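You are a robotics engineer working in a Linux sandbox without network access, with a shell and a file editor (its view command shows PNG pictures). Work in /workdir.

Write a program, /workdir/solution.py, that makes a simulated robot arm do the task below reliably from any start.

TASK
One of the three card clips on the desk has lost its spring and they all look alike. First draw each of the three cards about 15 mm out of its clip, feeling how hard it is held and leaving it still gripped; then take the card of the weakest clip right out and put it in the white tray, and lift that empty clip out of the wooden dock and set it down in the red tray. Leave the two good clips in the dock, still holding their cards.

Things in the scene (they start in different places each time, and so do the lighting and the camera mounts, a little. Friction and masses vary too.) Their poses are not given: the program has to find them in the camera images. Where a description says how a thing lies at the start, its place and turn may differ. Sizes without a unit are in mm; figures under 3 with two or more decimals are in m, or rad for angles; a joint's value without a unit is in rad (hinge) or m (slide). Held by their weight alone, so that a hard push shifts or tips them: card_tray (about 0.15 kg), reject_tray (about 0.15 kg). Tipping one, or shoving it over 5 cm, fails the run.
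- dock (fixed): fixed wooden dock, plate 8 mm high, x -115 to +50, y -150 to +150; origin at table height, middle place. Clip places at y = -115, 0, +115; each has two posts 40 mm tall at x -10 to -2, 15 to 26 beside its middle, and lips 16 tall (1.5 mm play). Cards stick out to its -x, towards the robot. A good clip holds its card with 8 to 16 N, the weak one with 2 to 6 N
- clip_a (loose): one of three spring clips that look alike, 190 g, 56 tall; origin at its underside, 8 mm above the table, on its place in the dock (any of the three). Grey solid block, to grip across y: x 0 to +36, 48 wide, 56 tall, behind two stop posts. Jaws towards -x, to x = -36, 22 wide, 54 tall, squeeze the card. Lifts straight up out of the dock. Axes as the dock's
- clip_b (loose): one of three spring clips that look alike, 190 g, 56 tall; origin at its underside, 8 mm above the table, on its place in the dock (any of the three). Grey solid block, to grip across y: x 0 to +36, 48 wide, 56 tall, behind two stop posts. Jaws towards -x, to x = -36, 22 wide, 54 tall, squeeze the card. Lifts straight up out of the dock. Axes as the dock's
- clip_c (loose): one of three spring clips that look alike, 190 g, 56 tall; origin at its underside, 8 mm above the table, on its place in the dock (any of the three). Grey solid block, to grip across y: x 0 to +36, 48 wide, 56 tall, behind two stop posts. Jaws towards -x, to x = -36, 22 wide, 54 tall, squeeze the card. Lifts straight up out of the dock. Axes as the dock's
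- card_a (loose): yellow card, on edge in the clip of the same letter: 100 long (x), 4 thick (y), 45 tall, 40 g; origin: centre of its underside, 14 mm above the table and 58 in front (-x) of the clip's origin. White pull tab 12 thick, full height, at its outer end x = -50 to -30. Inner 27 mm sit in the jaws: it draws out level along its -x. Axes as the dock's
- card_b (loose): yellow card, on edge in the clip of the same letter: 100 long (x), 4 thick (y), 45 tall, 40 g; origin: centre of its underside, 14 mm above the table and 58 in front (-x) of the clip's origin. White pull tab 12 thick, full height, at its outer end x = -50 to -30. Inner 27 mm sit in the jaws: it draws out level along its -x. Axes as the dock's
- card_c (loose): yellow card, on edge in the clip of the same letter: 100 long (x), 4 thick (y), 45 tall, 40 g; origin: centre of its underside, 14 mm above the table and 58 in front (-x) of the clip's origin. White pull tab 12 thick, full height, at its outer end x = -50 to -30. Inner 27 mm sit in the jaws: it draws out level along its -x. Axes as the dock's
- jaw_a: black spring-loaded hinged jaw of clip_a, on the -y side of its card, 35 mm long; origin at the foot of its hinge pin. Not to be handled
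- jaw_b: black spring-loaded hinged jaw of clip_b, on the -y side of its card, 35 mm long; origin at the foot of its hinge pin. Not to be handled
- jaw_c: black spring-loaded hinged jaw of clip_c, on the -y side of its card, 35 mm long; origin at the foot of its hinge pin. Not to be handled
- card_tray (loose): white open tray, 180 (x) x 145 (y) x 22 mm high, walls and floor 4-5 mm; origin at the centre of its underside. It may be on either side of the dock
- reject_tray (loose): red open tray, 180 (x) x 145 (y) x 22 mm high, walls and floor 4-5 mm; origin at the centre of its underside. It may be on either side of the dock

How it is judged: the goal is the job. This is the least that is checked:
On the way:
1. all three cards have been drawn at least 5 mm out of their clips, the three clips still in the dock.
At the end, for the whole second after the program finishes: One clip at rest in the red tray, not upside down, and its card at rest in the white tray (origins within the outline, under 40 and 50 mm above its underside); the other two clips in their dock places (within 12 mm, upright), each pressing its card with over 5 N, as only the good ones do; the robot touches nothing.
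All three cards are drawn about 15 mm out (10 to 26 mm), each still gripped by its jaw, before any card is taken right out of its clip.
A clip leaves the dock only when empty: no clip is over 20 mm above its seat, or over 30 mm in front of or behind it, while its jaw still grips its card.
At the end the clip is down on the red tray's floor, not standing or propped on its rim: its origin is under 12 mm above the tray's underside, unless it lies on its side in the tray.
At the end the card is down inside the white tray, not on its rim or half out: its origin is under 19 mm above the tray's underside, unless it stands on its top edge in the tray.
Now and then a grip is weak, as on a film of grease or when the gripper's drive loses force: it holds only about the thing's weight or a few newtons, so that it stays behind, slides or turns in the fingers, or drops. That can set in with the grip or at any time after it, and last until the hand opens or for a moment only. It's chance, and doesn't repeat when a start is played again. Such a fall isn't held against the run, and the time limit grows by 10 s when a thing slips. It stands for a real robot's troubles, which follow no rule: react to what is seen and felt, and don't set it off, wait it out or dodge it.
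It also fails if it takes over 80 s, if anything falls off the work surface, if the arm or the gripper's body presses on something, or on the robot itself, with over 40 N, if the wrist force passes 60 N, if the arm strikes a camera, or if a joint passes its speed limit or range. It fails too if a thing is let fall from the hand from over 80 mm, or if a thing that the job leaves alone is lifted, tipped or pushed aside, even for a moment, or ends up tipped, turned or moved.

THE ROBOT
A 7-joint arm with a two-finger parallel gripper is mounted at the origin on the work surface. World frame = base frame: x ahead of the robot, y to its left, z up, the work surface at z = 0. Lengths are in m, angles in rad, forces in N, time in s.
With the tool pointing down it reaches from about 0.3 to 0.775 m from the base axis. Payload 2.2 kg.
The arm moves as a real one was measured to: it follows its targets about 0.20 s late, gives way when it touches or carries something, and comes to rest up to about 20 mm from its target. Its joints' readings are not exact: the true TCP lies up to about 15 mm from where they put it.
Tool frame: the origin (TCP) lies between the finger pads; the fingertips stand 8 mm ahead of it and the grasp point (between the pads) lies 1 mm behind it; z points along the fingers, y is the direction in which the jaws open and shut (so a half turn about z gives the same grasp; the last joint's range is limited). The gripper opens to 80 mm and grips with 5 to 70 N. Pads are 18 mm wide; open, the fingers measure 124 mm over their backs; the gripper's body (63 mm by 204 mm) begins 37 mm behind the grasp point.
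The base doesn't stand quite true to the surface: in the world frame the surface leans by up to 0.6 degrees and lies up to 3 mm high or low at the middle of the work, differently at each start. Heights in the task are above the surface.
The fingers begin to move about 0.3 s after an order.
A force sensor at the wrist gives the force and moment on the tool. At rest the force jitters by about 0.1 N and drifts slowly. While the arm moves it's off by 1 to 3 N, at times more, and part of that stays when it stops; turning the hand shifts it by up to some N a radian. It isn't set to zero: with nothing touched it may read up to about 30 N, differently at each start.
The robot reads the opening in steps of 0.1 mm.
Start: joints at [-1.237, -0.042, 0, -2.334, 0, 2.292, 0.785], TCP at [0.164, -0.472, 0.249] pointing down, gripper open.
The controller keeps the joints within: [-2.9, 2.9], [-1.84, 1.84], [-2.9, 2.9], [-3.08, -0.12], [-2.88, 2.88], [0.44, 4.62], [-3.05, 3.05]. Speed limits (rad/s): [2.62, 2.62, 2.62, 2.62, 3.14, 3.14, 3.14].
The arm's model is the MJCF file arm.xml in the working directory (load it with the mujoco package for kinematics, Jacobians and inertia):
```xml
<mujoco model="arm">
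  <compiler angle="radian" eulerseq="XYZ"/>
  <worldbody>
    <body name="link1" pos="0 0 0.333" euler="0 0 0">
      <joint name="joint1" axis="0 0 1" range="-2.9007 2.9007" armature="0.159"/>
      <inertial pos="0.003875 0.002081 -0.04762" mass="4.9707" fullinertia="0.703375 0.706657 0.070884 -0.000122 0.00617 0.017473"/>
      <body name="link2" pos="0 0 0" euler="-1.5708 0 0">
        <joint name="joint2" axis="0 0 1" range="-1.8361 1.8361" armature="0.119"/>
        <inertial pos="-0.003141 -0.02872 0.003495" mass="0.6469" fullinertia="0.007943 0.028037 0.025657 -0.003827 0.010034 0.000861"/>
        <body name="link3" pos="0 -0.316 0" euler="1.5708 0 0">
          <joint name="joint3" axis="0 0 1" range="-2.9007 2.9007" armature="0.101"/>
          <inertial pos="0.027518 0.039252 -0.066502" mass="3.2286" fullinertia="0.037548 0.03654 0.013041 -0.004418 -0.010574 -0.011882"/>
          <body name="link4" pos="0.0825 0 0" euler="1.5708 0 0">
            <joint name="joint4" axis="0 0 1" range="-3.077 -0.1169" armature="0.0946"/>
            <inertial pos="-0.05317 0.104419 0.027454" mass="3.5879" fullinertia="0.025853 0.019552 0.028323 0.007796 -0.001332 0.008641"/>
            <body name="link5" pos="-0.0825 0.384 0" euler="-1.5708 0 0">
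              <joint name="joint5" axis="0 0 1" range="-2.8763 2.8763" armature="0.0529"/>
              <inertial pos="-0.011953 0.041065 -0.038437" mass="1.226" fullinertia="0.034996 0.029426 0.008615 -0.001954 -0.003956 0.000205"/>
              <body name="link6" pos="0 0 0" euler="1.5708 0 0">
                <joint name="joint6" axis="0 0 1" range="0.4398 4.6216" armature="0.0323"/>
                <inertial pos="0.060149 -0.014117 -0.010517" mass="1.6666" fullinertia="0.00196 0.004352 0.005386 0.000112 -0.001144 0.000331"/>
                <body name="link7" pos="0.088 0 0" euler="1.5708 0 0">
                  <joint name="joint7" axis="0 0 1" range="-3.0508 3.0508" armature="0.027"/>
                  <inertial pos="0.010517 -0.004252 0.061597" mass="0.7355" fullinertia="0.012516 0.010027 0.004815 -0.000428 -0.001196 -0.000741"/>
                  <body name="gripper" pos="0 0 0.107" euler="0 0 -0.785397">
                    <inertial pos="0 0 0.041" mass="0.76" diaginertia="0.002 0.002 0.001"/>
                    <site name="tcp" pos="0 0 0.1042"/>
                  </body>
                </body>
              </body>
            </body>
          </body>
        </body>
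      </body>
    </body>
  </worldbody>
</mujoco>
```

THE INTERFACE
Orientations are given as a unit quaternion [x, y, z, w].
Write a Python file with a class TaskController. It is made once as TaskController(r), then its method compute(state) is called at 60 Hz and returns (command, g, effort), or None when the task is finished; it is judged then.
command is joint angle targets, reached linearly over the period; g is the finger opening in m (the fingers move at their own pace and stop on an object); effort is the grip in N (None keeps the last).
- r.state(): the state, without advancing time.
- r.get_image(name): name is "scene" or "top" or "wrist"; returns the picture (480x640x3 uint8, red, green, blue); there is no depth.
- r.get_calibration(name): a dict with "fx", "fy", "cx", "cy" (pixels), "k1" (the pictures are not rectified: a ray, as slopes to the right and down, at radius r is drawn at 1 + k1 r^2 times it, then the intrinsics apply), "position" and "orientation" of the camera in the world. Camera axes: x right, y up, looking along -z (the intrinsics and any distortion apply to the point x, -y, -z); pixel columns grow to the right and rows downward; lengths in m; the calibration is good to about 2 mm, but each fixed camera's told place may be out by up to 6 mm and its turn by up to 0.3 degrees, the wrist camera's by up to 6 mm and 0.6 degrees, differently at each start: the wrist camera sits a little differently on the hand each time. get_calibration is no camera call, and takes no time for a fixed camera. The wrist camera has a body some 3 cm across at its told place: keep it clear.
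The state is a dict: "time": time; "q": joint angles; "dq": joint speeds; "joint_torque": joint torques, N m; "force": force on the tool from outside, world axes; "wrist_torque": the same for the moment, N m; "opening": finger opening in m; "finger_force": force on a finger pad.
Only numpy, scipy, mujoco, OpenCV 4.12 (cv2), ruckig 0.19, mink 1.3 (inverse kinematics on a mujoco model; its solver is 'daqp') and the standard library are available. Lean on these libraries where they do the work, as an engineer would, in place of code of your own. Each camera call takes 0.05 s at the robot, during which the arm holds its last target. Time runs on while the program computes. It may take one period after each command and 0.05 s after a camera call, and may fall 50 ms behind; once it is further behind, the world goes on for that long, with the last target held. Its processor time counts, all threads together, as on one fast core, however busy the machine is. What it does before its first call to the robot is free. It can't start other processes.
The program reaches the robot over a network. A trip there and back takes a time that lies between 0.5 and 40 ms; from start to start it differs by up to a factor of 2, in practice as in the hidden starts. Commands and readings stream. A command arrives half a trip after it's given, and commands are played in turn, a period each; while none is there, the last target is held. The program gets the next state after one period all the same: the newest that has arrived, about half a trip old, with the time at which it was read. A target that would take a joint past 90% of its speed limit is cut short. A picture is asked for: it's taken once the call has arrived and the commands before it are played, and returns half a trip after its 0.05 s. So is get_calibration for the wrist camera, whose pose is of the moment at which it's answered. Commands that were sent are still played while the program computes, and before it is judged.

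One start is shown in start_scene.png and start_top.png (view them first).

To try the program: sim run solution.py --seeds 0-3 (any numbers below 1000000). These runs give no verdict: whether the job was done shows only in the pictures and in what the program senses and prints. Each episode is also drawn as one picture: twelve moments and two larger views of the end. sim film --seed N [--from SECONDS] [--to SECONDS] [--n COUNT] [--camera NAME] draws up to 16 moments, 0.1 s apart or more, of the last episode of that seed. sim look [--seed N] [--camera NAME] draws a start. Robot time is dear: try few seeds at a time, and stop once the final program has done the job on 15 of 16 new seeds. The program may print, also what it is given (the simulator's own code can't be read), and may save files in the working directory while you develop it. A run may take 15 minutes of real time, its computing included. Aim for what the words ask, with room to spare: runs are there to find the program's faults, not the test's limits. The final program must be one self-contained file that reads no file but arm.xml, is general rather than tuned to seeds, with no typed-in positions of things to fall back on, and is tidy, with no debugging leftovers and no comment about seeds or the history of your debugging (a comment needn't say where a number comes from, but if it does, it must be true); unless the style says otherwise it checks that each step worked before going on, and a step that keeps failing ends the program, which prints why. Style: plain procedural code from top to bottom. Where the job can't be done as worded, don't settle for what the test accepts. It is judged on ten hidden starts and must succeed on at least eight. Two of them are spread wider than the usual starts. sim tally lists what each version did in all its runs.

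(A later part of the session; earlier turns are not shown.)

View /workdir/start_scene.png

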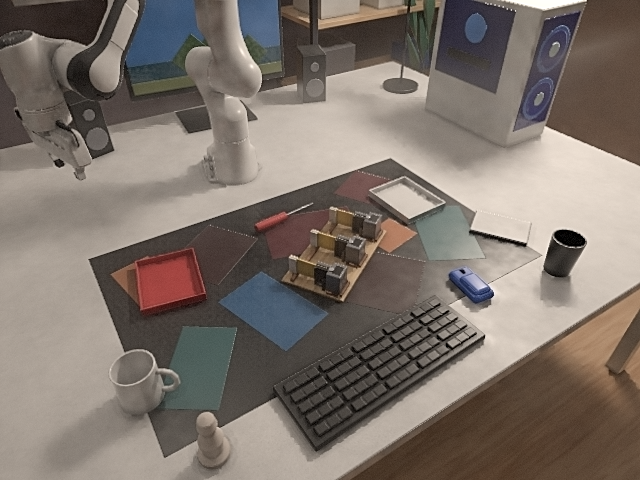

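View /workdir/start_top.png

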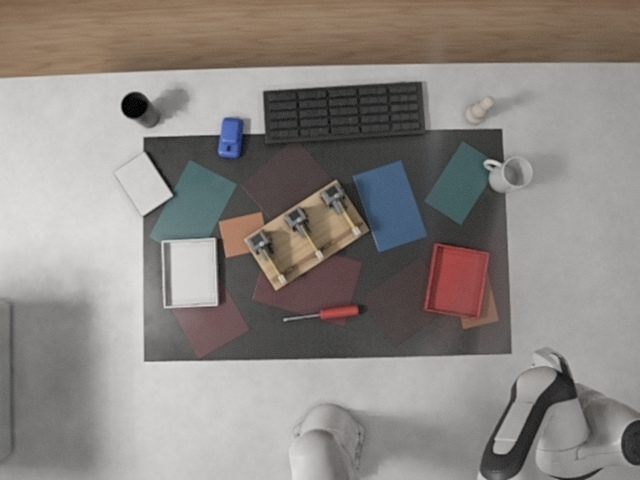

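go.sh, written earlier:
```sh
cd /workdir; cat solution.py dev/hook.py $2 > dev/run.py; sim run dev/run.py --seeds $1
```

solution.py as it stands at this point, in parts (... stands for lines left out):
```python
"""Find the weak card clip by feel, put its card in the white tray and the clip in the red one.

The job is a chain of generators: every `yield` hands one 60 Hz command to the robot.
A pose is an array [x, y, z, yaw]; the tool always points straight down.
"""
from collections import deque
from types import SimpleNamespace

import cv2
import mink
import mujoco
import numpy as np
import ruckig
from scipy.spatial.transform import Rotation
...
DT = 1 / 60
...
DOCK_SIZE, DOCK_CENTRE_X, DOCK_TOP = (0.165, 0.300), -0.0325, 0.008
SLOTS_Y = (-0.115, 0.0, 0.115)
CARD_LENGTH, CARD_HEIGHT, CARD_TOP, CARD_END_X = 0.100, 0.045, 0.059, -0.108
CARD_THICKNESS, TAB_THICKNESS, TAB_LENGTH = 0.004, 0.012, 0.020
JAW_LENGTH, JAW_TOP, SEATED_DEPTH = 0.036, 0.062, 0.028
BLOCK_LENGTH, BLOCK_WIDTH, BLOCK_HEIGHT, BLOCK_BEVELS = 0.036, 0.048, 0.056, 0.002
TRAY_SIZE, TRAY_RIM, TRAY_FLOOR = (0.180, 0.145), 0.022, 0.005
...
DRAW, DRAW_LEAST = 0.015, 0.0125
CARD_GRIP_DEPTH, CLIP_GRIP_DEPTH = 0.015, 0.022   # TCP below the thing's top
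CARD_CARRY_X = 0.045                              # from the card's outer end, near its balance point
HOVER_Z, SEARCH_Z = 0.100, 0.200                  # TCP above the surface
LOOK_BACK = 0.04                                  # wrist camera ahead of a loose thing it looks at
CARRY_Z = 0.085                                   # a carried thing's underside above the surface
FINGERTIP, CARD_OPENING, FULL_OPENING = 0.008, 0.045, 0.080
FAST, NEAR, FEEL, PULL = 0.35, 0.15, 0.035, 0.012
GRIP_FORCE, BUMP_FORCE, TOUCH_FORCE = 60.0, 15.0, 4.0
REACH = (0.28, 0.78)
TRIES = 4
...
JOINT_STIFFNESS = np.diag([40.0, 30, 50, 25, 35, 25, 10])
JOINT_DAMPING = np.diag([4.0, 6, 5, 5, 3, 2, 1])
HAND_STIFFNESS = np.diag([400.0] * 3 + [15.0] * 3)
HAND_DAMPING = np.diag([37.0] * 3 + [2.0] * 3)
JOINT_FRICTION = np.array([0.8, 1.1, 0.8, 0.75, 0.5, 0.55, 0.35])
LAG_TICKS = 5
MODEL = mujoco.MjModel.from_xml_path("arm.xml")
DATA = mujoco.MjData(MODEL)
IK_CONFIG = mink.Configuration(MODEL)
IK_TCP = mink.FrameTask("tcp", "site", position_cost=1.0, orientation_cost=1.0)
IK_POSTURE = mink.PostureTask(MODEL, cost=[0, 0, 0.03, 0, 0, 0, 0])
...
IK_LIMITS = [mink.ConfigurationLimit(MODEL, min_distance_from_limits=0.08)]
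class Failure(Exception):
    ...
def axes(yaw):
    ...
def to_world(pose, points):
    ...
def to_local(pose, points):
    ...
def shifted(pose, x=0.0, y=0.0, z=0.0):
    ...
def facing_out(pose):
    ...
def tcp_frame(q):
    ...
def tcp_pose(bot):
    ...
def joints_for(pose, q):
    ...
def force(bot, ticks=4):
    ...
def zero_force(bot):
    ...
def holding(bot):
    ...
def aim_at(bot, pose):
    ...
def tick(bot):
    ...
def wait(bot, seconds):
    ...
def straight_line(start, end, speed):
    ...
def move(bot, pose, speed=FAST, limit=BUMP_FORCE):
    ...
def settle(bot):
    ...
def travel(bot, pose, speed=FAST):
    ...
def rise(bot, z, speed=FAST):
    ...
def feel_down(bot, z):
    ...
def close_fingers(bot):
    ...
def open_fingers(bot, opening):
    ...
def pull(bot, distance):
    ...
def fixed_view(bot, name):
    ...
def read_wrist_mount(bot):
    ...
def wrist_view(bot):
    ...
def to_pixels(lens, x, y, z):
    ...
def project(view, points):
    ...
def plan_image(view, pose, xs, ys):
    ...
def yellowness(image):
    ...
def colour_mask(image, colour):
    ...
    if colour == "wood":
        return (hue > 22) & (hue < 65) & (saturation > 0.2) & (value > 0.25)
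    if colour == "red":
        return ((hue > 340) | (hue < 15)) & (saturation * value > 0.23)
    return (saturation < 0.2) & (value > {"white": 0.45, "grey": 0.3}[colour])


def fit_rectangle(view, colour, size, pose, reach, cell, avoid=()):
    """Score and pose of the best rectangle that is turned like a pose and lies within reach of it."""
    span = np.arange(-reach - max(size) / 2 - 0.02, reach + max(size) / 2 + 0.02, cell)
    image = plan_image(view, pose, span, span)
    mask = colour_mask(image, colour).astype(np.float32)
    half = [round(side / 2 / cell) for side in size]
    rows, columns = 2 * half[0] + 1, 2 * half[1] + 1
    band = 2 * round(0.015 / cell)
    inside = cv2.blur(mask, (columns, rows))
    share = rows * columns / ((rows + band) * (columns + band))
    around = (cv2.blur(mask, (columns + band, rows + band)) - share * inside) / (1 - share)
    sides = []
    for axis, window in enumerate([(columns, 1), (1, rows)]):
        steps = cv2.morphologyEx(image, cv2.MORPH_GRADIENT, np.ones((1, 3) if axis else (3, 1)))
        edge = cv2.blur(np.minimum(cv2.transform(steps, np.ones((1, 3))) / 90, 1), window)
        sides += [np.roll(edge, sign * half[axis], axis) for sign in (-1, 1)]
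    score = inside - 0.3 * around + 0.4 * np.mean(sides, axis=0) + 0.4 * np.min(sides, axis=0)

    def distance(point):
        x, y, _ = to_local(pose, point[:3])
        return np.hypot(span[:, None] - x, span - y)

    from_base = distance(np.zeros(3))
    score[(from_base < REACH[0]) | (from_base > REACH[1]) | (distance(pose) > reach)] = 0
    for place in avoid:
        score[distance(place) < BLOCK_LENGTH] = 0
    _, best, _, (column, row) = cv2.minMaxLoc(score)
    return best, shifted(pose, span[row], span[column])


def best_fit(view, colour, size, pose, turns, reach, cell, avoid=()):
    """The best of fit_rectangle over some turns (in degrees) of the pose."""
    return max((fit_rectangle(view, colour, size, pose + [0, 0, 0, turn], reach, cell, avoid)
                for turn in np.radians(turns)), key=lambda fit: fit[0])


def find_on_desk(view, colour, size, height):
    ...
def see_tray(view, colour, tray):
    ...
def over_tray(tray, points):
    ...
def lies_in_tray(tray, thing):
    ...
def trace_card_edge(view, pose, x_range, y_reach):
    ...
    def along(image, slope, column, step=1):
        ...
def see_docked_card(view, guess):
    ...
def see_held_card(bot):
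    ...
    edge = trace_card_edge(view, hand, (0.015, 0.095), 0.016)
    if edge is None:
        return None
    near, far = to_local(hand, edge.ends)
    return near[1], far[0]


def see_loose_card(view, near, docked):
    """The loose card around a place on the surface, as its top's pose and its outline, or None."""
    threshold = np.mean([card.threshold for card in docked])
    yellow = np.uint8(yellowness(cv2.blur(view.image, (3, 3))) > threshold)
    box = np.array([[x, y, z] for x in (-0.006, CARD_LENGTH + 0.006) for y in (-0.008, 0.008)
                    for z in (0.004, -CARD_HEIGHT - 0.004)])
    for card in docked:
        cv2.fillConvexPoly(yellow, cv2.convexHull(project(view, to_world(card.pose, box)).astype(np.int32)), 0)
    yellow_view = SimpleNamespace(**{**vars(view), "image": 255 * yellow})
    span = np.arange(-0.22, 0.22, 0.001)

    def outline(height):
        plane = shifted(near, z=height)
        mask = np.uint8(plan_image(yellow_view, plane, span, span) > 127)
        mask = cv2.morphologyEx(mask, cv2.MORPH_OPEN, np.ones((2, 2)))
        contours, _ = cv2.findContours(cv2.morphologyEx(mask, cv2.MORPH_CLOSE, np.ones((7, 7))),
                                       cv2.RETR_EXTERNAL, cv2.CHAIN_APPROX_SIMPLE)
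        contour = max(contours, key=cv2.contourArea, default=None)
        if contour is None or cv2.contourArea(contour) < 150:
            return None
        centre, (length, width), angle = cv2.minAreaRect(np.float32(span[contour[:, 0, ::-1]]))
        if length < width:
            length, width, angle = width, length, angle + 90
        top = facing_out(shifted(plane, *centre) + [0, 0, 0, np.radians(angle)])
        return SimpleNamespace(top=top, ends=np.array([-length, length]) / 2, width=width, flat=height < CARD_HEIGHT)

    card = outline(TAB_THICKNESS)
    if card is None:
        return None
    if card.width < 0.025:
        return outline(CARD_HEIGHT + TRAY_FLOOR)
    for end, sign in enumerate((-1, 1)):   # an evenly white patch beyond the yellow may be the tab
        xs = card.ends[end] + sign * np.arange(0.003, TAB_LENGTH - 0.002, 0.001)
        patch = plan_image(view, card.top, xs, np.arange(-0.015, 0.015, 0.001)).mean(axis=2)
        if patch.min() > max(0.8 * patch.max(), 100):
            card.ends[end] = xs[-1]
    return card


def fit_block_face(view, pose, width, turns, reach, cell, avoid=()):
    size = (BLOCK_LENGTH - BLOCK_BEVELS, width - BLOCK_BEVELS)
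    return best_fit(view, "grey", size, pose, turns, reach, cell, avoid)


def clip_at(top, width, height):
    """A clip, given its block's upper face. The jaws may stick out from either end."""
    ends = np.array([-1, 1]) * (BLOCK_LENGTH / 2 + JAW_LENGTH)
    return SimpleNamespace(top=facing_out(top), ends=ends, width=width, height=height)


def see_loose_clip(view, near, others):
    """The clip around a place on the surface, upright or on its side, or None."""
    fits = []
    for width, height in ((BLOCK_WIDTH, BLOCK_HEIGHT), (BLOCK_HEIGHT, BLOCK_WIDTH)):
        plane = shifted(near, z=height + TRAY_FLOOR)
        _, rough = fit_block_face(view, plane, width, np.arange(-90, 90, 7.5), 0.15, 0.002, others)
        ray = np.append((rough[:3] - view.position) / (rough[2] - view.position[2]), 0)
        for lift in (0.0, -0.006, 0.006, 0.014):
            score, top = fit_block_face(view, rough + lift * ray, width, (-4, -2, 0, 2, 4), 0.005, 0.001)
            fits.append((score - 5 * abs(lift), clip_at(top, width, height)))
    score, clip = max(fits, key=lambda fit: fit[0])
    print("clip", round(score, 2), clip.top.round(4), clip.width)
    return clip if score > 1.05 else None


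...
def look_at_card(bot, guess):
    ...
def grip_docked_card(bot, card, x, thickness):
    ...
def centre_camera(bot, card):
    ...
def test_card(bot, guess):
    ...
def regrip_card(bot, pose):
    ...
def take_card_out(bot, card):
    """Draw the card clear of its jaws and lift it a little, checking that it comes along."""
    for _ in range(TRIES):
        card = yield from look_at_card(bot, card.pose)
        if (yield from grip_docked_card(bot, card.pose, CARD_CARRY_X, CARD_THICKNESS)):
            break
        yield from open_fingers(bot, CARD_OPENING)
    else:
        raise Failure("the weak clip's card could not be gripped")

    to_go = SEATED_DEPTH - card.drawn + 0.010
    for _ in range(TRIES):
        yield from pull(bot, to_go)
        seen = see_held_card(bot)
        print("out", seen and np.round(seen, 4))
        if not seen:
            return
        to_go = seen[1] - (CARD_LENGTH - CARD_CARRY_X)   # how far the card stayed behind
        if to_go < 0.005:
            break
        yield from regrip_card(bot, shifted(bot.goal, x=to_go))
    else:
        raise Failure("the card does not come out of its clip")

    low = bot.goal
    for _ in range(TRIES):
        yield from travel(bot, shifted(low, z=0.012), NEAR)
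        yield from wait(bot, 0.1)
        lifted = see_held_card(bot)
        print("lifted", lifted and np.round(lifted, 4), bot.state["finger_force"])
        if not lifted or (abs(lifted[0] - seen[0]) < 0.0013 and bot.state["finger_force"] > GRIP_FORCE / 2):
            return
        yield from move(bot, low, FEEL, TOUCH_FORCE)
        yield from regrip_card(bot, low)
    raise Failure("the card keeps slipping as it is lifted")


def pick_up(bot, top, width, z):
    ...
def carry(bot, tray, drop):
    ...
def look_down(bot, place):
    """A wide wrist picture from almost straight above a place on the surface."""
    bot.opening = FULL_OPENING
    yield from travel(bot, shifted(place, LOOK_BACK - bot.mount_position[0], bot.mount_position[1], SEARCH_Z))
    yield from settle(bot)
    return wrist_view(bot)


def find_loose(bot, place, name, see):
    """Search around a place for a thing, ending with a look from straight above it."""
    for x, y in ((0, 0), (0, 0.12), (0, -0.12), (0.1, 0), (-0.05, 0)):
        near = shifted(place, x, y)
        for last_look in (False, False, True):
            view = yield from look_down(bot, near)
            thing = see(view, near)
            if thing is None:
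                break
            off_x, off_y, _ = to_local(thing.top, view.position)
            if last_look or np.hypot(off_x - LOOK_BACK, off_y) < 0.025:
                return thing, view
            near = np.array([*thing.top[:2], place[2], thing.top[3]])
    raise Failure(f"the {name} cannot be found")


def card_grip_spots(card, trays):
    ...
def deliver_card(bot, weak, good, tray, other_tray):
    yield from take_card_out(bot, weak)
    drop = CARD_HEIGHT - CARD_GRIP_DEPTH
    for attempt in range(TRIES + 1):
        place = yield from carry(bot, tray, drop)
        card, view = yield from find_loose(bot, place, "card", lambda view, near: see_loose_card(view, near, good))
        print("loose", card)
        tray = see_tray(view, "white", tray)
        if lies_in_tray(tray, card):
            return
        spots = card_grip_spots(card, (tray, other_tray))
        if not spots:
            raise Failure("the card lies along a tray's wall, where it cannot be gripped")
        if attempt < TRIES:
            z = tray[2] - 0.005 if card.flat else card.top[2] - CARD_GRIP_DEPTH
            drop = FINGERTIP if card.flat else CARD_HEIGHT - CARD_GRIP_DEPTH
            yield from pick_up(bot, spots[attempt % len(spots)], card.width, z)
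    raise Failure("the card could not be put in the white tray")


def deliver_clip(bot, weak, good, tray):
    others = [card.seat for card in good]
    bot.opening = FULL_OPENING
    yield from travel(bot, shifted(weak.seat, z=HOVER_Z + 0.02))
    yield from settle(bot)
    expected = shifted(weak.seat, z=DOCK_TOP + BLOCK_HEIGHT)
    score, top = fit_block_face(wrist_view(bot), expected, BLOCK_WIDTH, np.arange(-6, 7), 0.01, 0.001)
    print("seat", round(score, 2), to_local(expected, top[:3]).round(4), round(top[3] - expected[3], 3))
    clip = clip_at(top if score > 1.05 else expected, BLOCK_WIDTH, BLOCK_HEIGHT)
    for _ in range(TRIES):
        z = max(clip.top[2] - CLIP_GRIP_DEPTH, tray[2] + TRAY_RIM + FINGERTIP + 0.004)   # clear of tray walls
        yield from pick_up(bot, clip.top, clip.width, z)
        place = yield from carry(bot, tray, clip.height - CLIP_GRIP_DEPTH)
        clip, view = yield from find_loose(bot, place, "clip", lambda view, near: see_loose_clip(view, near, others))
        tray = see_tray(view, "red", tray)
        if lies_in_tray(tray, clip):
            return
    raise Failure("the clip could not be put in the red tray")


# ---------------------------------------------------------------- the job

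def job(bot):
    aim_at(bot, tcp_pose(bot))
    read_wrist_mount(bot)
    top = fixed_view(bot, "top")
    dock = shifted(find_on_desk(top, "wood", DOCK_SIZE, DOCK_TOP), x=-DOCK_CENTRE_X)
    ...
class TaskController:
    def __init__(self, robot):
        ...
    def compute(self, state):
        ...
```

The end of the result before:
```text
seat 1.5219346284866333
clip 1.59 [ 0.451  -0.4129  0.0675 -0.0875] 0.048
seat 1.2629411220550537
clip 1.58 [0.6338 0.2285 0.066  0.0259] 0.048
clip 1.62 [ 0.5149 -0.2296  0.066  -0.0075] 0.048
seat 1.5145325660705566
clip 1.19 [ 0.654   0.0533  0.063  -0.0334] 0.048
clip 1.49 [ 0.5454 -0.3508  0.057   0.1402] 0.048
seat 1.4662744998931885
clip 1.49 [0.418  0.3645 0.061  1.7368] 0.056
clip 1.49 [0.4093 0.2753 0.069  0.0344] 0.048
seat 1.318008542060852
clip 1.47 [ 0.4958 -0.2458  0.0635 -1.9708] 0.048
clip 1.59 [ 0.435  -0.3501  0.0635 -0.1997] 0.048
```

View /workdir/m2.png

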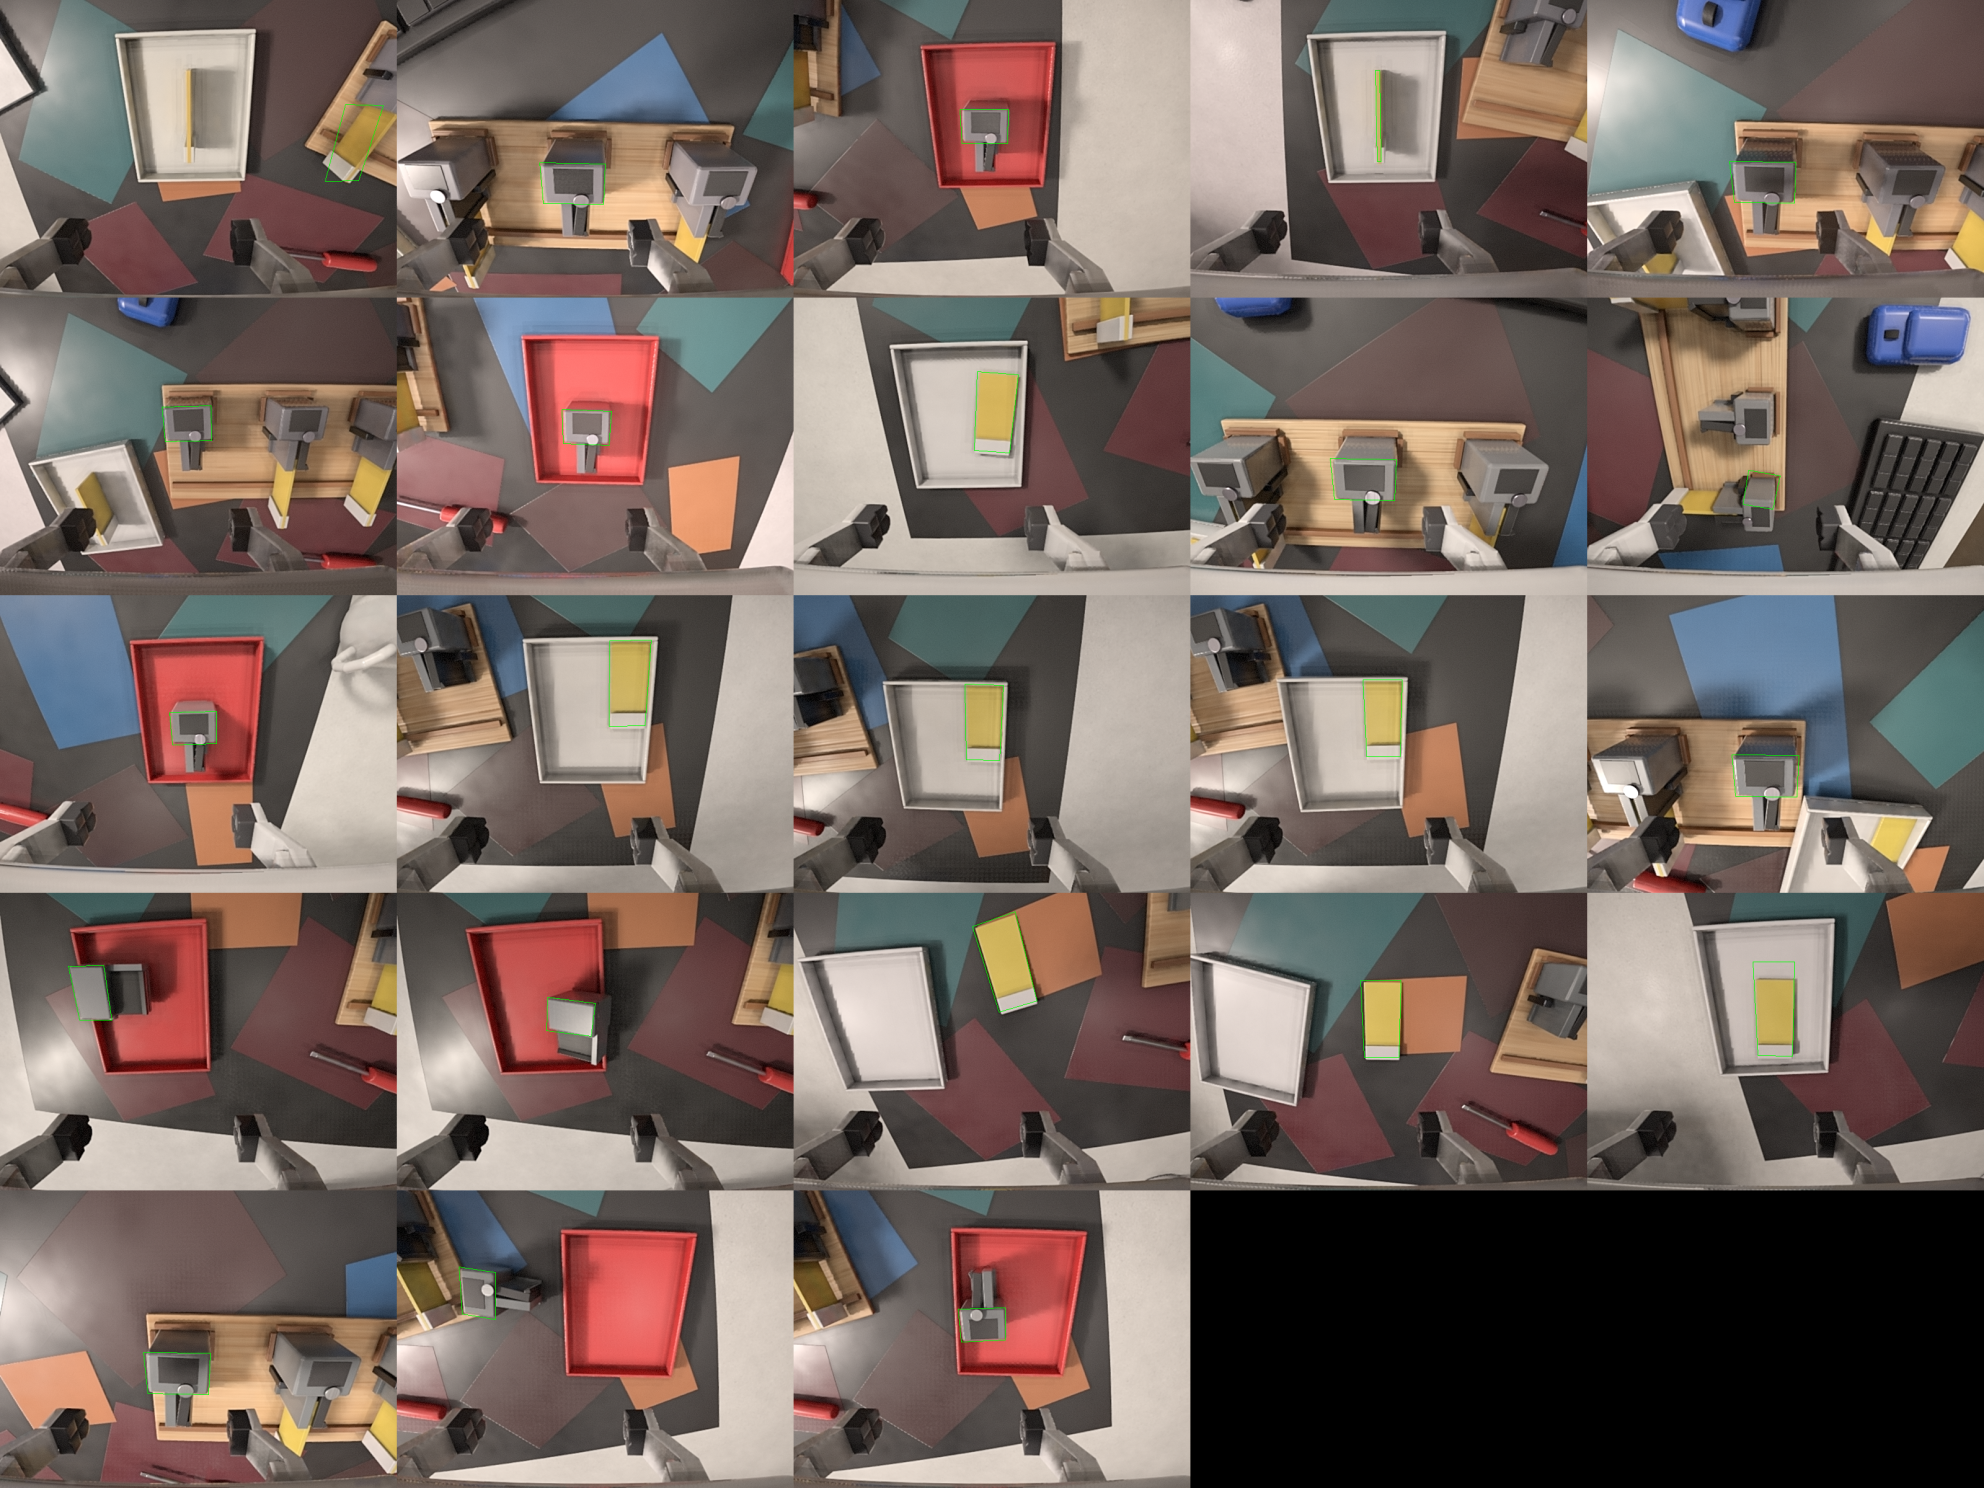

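```bash
cd /workdir; python - <<'E'
s=open('solution.py').read()
s=s.replace(", avoid=()","").replace(", cell, avoid)",", cell)").replace('''    for place in avoid:
        score[distance(place) < BLOCK_LENGTH] = 0
''','')
s=s.replace("from collections import deque\n","from collections import deque\nfrom itertools import product\n")
a=s.index('def see_loose_card'); b=s.index('    card = outline(TAB')
s=s[:a]+'''def without_docked(view, docked):
    """The view with the docked cards and their clips blacked out."""
    image = view.image.copy()
    card_box = list(product((-0.008, CARD_LENGTH), (-0.011, 0.011), (0.004, -CARD_HEIGHT - 0.004)))
    clip_box = list(product((-0.02, 0.02), (-0.026, 0.026), (DOCK_TOP, DOCK_TOP + BLOCK_HEIGHT)))
    for card in docked:
        for corners in (to_world(card.pose, card_box), to_world(card.seat, clip_box)):
            cv2.fillConvexPoly(image, cv2.convexHull(project(view, corners).astype(np.int32)), (0, 0, 0))
    return SimpleNamespace(**{**vars(view), "image": image})


def see_loose_card(view, near, docked):
    """The loose card around a place on the surface, lying flat or standing on edge, or None."""
    threshold = np.mean([card.threshold for card in docked])
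    span = np.arange(-0.2, 0.2, 0.001)

    def outline(height):
        plane = shifted(near, z=height)
        mask = np.uint8(yellowness(cv2.blur(plan_image(view, plane, span, span), (2, 2))) > threshold)
        mask = cv2.morphologyEx(mask, cv2.MORPH_OPEN, np.ones((2, 2)))
        mask = cv2.morphologyEx(mask, cv2.MORPH_CLOSE, np.ones((7, 7)))
        contours, _ = cv2.findContours(mask, cv2.RETR_EXTERNAL, cv2.CHAIN_APPROX_SIMPLE)
        patches = [np.float32(span[contour[:, 0, ::-1]]) for contour in contours if cv2.contourArea(contour) > 150]
        if not patches:
            return None
        patch = max(patches, key=lambda patch: cv2.contourArea(patch) / (0.03**2 + np.sum(patch.mean(axis=0)**2)))
        centre, (length, width), angle = cv2.minAreaRect(patch)
        if length < width:
            length, width, angle = width, length, angle + 90
        top = facing_out(shifted(plane, *centre) + [0, 0, 0, np.radians(angle)])
        return SimpleNamespace(top=top, ends=np.array([-length, length]) / 2, width=width, flat=height < CARD_HEIGHT)

'''+s[b:]
s=s.replace("def see_loose_clip(view, near, others):","def see_loose_clip(view, near):").replace("0.15, 0.002, others)","0.15, 0.002)")
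s=s.replace("def find_loose(bot, place, name, see):","def find_loose(bot, place, docked, name):").replace('''Search around a place for a thing, ending''','''Search around a place for the loose "card" or "clip", ending''')
s=s.replace('''            thing = see(view, near)
''','''            masked = without_docked(view, docked)
            thing = see_loose_card(masked, near, docked) if name == "card" else see_loose_clip(masked, near)
''').replace('''find_loose(bot, place, "card", lambda view, near: see_loose_card(view, near, good))''','''find_loose(bot, place, good, "card")''')
a=s.index('def deliver_clip'); b=s.index('# ---------------------------------------------------------------- the job')
s=s[:a]+'''def look_at_seat(bot, seat):
    """The clip as it stands in its place in the dock, or None if it is not there."""
    bot.opening = FULL_OPENING
    yield from travel(bot, shifted(seat, z=HOVER_Z + 0.02))
    yield from settle(bot)
    expected = shifted(seat, z=DOCK_TOP + BLOCK_HEIGHT)
    score, top = fit_block_face(wrist_view(bot), expected, BLOCK_WIDTH, np.arange(-6, 7), 0.012, 0.001)
    print("seat", round(score, 2), to_local(expected, top[:3]).round(4), round(top[3] - expected[3], 3))
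    return clip_at(top, BLOCK_WIDTH, BLOCK_HEIGHT) if score > 1.0 else None


def deliver_clip(bot, weak, good, tray):
    place = weak.seat
    for attempt in range(TRIES + 1):
        clip = None
        if np.linalg.norm((place - weak.seat)[:2]) < 0.015:
            clip = yield from look_at_seat(bot, weak.seat)
        if clip is None:
            clip, view = yield from find_loose(bot, place, good, "clip")
            tray = see_tray(view, "red", tray)
            if lies_in_tray(tray, clip):
                return
        if attempt < TRIES:
            z = max(clip.top[2] - CLIP_GRIP_DEPTH, tray[2] + TRAY_RIM + FINGERTIP + 0.004)   # above tray walls
            yield from pick_up(bot, clip.top, clip.width, z)
            place = yield from carry(bot, tray, clip.height - CLIP_GRIP_DEPTH)
    raise Failure("the clip could not be put in the red tray")


'''+s[b:]
s=s.replace('''        yield from regrip_card(bot, low)
''','''        yield from regrip_card(bot, low)
        seen = see_held_card(bot) or seen
''')
open('solution.py','w').write(s)
E
cat >> dev/inject.py <<'E'
_take=take_card_out
def take_card_out(bot,card):
    g=_take(bot,card); t0=None; delay=_rng.uniform(0,4.2); done=False; on=False
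    try:
        while True:
            c,o,e=next(g)
            if t0 is None and holding(bot): t0=bot.state['time']
            if t0 and not done and not on and bot.state['time']>t0+delay: on=True; print('LOOSE GRIP after',round(delay,1))
            if on:
                if o>0: on=False; done=True
                else: o=.0046
            yield c,o,e
    except StopIteration as s: return s.value
E
bash dev/go.sh 8-11 dev/inject.py
```

```text
seed 8: ran (53.92 s, 1.48 s of it while the program computed)
  peaks (forces smoothed over 0.04 s; joint_speed as a share of its limit): {'wrist_N': 6.76, 'joint_speed': 0.55}
  printed:
    Card 1: -0.4 mm out, dragging 0.5 N.
    Card 2: -0.4 mm out, dragging 1.0 N.
    Card 3: -0.0 mm out, dragging 0.2 N.
    LOOSE GRIP after 1.5
    out [0.0017 0.072 ]
    The card slipped; gripping it again.
    out [0.0021 0.054 ]
    lifted [0.0024 0.0552] 59.99545454978943
    INJECT 0.29 17.6
    touch [0.   0.   0.08 0.  ]
    The hand is empty; looking for what it lost.
    loose namespace(top=array([ 0.60911871,  0.38960376,  0.01890179, -0.13856333]), ends=array([-0.059,  0.041]), width=0.05000000074505806, flat=True)
    tray 1.52 [ 0.01  -0.002  0.022]
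    seat 1.13 [ 0.0008 -0.006   0.    ] -0.035
    INJECT 0.17 26.6
    touch [ 0.    0.    0.08 -0.  ]
    The hand is empty; looking for what it lost.
    clip 1.66 [ 0.5078 -0.1295  0.0599 -0.4451] 0.056
    clip 1.65 [ 0.5092 -0.1268  0.0599 -0.4102] 0.056
    tray 0.27 [0.002 0.008 0.022]
    touch [ 0.0096  0.2833  0.0369 -0.3586]
    The hand is empty; looking for what it lost.
    clip 1.67 [ 0.5094 -0.1269  0.0599 -0.4459] 0.056
    tray 0.28 [0.002 0.008 0.022]
    touch [ 0.0099  0.2833  0.0369 -0.3943]
    The hand is empty; looking for what it lost.
    clip 1.66 [ 0.5097 -0.1269  0.0599 -0.4467] 0.056
    tray 0.26 [0.002 0.01  0.022]
    touch [ 0.0101  0.2833  0.0369 -0.3951]
    The hand is empty; looking for what it lost.
    clip 1.65 [ 0.5082 -0.126   0.0539 -0.4125] 0.056
    tray 0.26 [0.002 0.01  0.022]
    Stopped: the clip could not be put in the red tray
    log 2691
seed 9: ran (24.41 s, 0.54 s of it while the program computed)
  peaks (forces smoothed over 0.04 s; joint_speed as a share of its limit): {'wrist_N': 5.61, 'joint_speed': 0.41}
  printed:
    Card 1: 0.4 mm out, dragging 0.0 N.
    Card 2: 1.2 mm out, dragging 0.6 N.
    Card 3: 0.4 mm out, dragging 0.4 N.
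    out [-0.001   0.0684]
    The card slipped; gripping it again.
    LOOSE GRIP after 3.7
    out [-0.0004  0.056 ]
    lifted [-0.0006  0.0556] 59.9303662776947
    INJECT 0.39 18.8
    touch [-0.   -0.    0.08 -0.  ]
    The hand is empty; looking for what it lost.
    loose namespace(top=array([0.52729805, 0.24606772, 0.01571104, 0.03125212]), ends=array([-0.0575,  0.0395]), width=0.041999999433755875, flat=True)
    tray 1.58 [ 0.003 -0.002  0.022]
    Stopped: the card lies along a tray's wall, where it cannot be gripped
    log 1632
seed 10: ran (56.81 s, 1.25 s of it while the program computed)
  peaks (forces smoothed over 0.04 s; joint_speed as a share of its limit): {'wrist_N': 8.85, 'joint_speed': 0.41}
  printed:
    Card 1: -0.4 mm out, dragging 0.0 N.
    Card 2: -0.4 mm out, dragging 0.7 N.
    Card 3: -0.4 mm out, dragging 0.1 N.
    out [0.0034 0.0552]
    lifted [0.0034 0.0556] 59.62232172489166
    INJECT 0.27 15.0
    touch [-0.    0.    0.08 -0.  ]
    The hand is empty; looking for what it lost.
    loose namespace(top=array([ 0.60256653, -0.27214306,  0.01804306, -0.25932797]), ends=array([-0.0585,  0.0405]), width=0.04399999976158142, flat=True)
    tray 1.6 [-0.005 -0.01   0.022]
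    touch [ 0.0462 -0.0211  0.0172 -0.295 ]
    The hand is empty; looking for what it lost.
    loose namespace(top=array([ 0.60312726, -0.27248057,  0.01804306, -0.2601153 ]), ends=array([-0.0585,  0.0405]), width=0.04500000178813934, flat=True)
    tray 1.58 [ 0.003 -0.002  0.022]
    seat 1.47 [ 0.0018 -0.0071  0.    ] -0.035
    INJECT 0.63 31.7
    touch [-0.   -0.    0.08 -0.  ]
    The hand is empty; looking for what it lost.
    clip 1.43 [ 0.4505  0.325   0.067  -0.6545] 0.048
    clip 1.35 [ 0.4541  0.3248  0.067  -0.6545] 0.048
    tray 1.52 [0.005 0.028 0.022]
    INJECT 0.34 41.1
    touch [-0.0004 -0.0002  0.0817  0.0077]
    The hand is empty; looking for what it lost.
    clip 1.5 [ 0.4428  0.3227  0.065  -0.6119] 0.056
    clip 1.53 [ 0.4416  0.3211  0.053  -0.6119] 0.056
    tray 1.47 [0.    0.    0.022]
    touch [-0.      0.0004  0.0027  0.0019]
    clip 1.46 [ 0.4371  0.3613  0.053  -0.0941] 0.056
    tray 1.52 [-0.002 -0.002  0.022]
    Done: the weak clip is in the red tray and its card in the white tray.
    log 8058
seed 11: stopped at 80.00 s: out of time (80.0 s, 1.32 s of it while the program computed)
  peaks (forces smoothed over 0.04 s; joint_speed as a share of its limit): {'wrist_N': 15.19, 'joint_speed': 0.42}
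  printed:
    Card 1: -0.4 mm out, dragging 0.1 N.
    Card 2: -0.4 mm out, dragging 0.7 N.
    Card 3: -0.4 mm out, dragging 0.6 N.
    LOOSE GRIP after 2.8
    out [-0.0006  0.056 ]
    lifted [-0.0023  0.0536] 0.012154732252769307
    The card slipped; gripping it again.
    lifted [0.0016 0.0492] 59.97602105140686
    INJECT 0.05 16.7
    touch [-0.   -0.    0.08 -0.  ]
    The hand is empty; looking for what it lost.
    loose namespace(top=array([ 0.48453583,  0.0179359 ,  0.01501384, -0.02826826]), ends=array([-0.058,  0.04 ]), width=0.04800000041723251, flat=True)
    tray 1.34 [ 0.    -0.017  0.022]
    INJECT -0.04 25.4
    touch [ 0.   -0.    0.08 -0.  ]
    The hand is empty; looking for what it lost.
    loose namespace(top=array([ 0.48637223,  0.01281372,  0.01501384, -0.19169141]), ends=array([-0.05849656,  0.04049656]), width=0.048442088067531586, flat=True)
    tray 1.21 [ 0.002 -0.005  0.022]
    INJECT 0.18 35.6
    touch [ 0.    0.    0.08 -0.  ]
    The hand is empty; looking for what it lost.
    loose namespace(top=array([0.4333864 , 0.19698608, 0.01501384, 0.25073201]), ends=array([-0.0575,  0.0395]), width=0.04800000041723251, flat=True)
    tray 1.42 [0.003 0.02  0.022]
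    seat 1.47 [-0.0011 -0.006   0.    ] -0.017
    INJECT 0.22 46.8
    touch [-0.    0.    0.08  0.  ]
    The hand is empty; looking for what it lost.
    clip 1.62 [ 0.582  -0.4115  0.056  -1.789 ] 0.056
    clip 1.61 [ 0.5843 -0.4059  0.056  -1.7541] 0.056
    tray 1.56 [ 0.002 -0.01   0.022]
    INJECT 0.86 58.6
    touch [-0.0001 -0.0003  0.0794  0.0097]
    The hand is empty; looking for what it lost.
    clip 1.58 [ 0.5966 -0.3311  0.056   0.0359] 0.056
    clip 1.57 [ 0.5966 -0.3321  0.05    0.001 ] 0.056
    tray 1.58 [-0.002 -0.007  0.022]
    INJECT 0.82 68.0
    touch [-0.001   0.0012  0.0462 -0.0021]
    The hand is empty; looking for what it lost.
    clip 1.6 [ 0.6092 -0.3356  0.056   0.059 ] 0.056
    clip 1.57 [ 0.6103 -0.3375  0.056   0.059 ] 0.056
    tray 1.58 [0.    0.    0.022]
seed 8 drawn, picture: /workdir/pics/film_17_8.png
seed 9 drawn, picture: /workdir/pics/film_17_9.png
seed 10 drawn, picture: /workdir/pics/film_17_10.png
seed 11 drawn, picture: /workdir/pics/film_17_11.png
4 run
```

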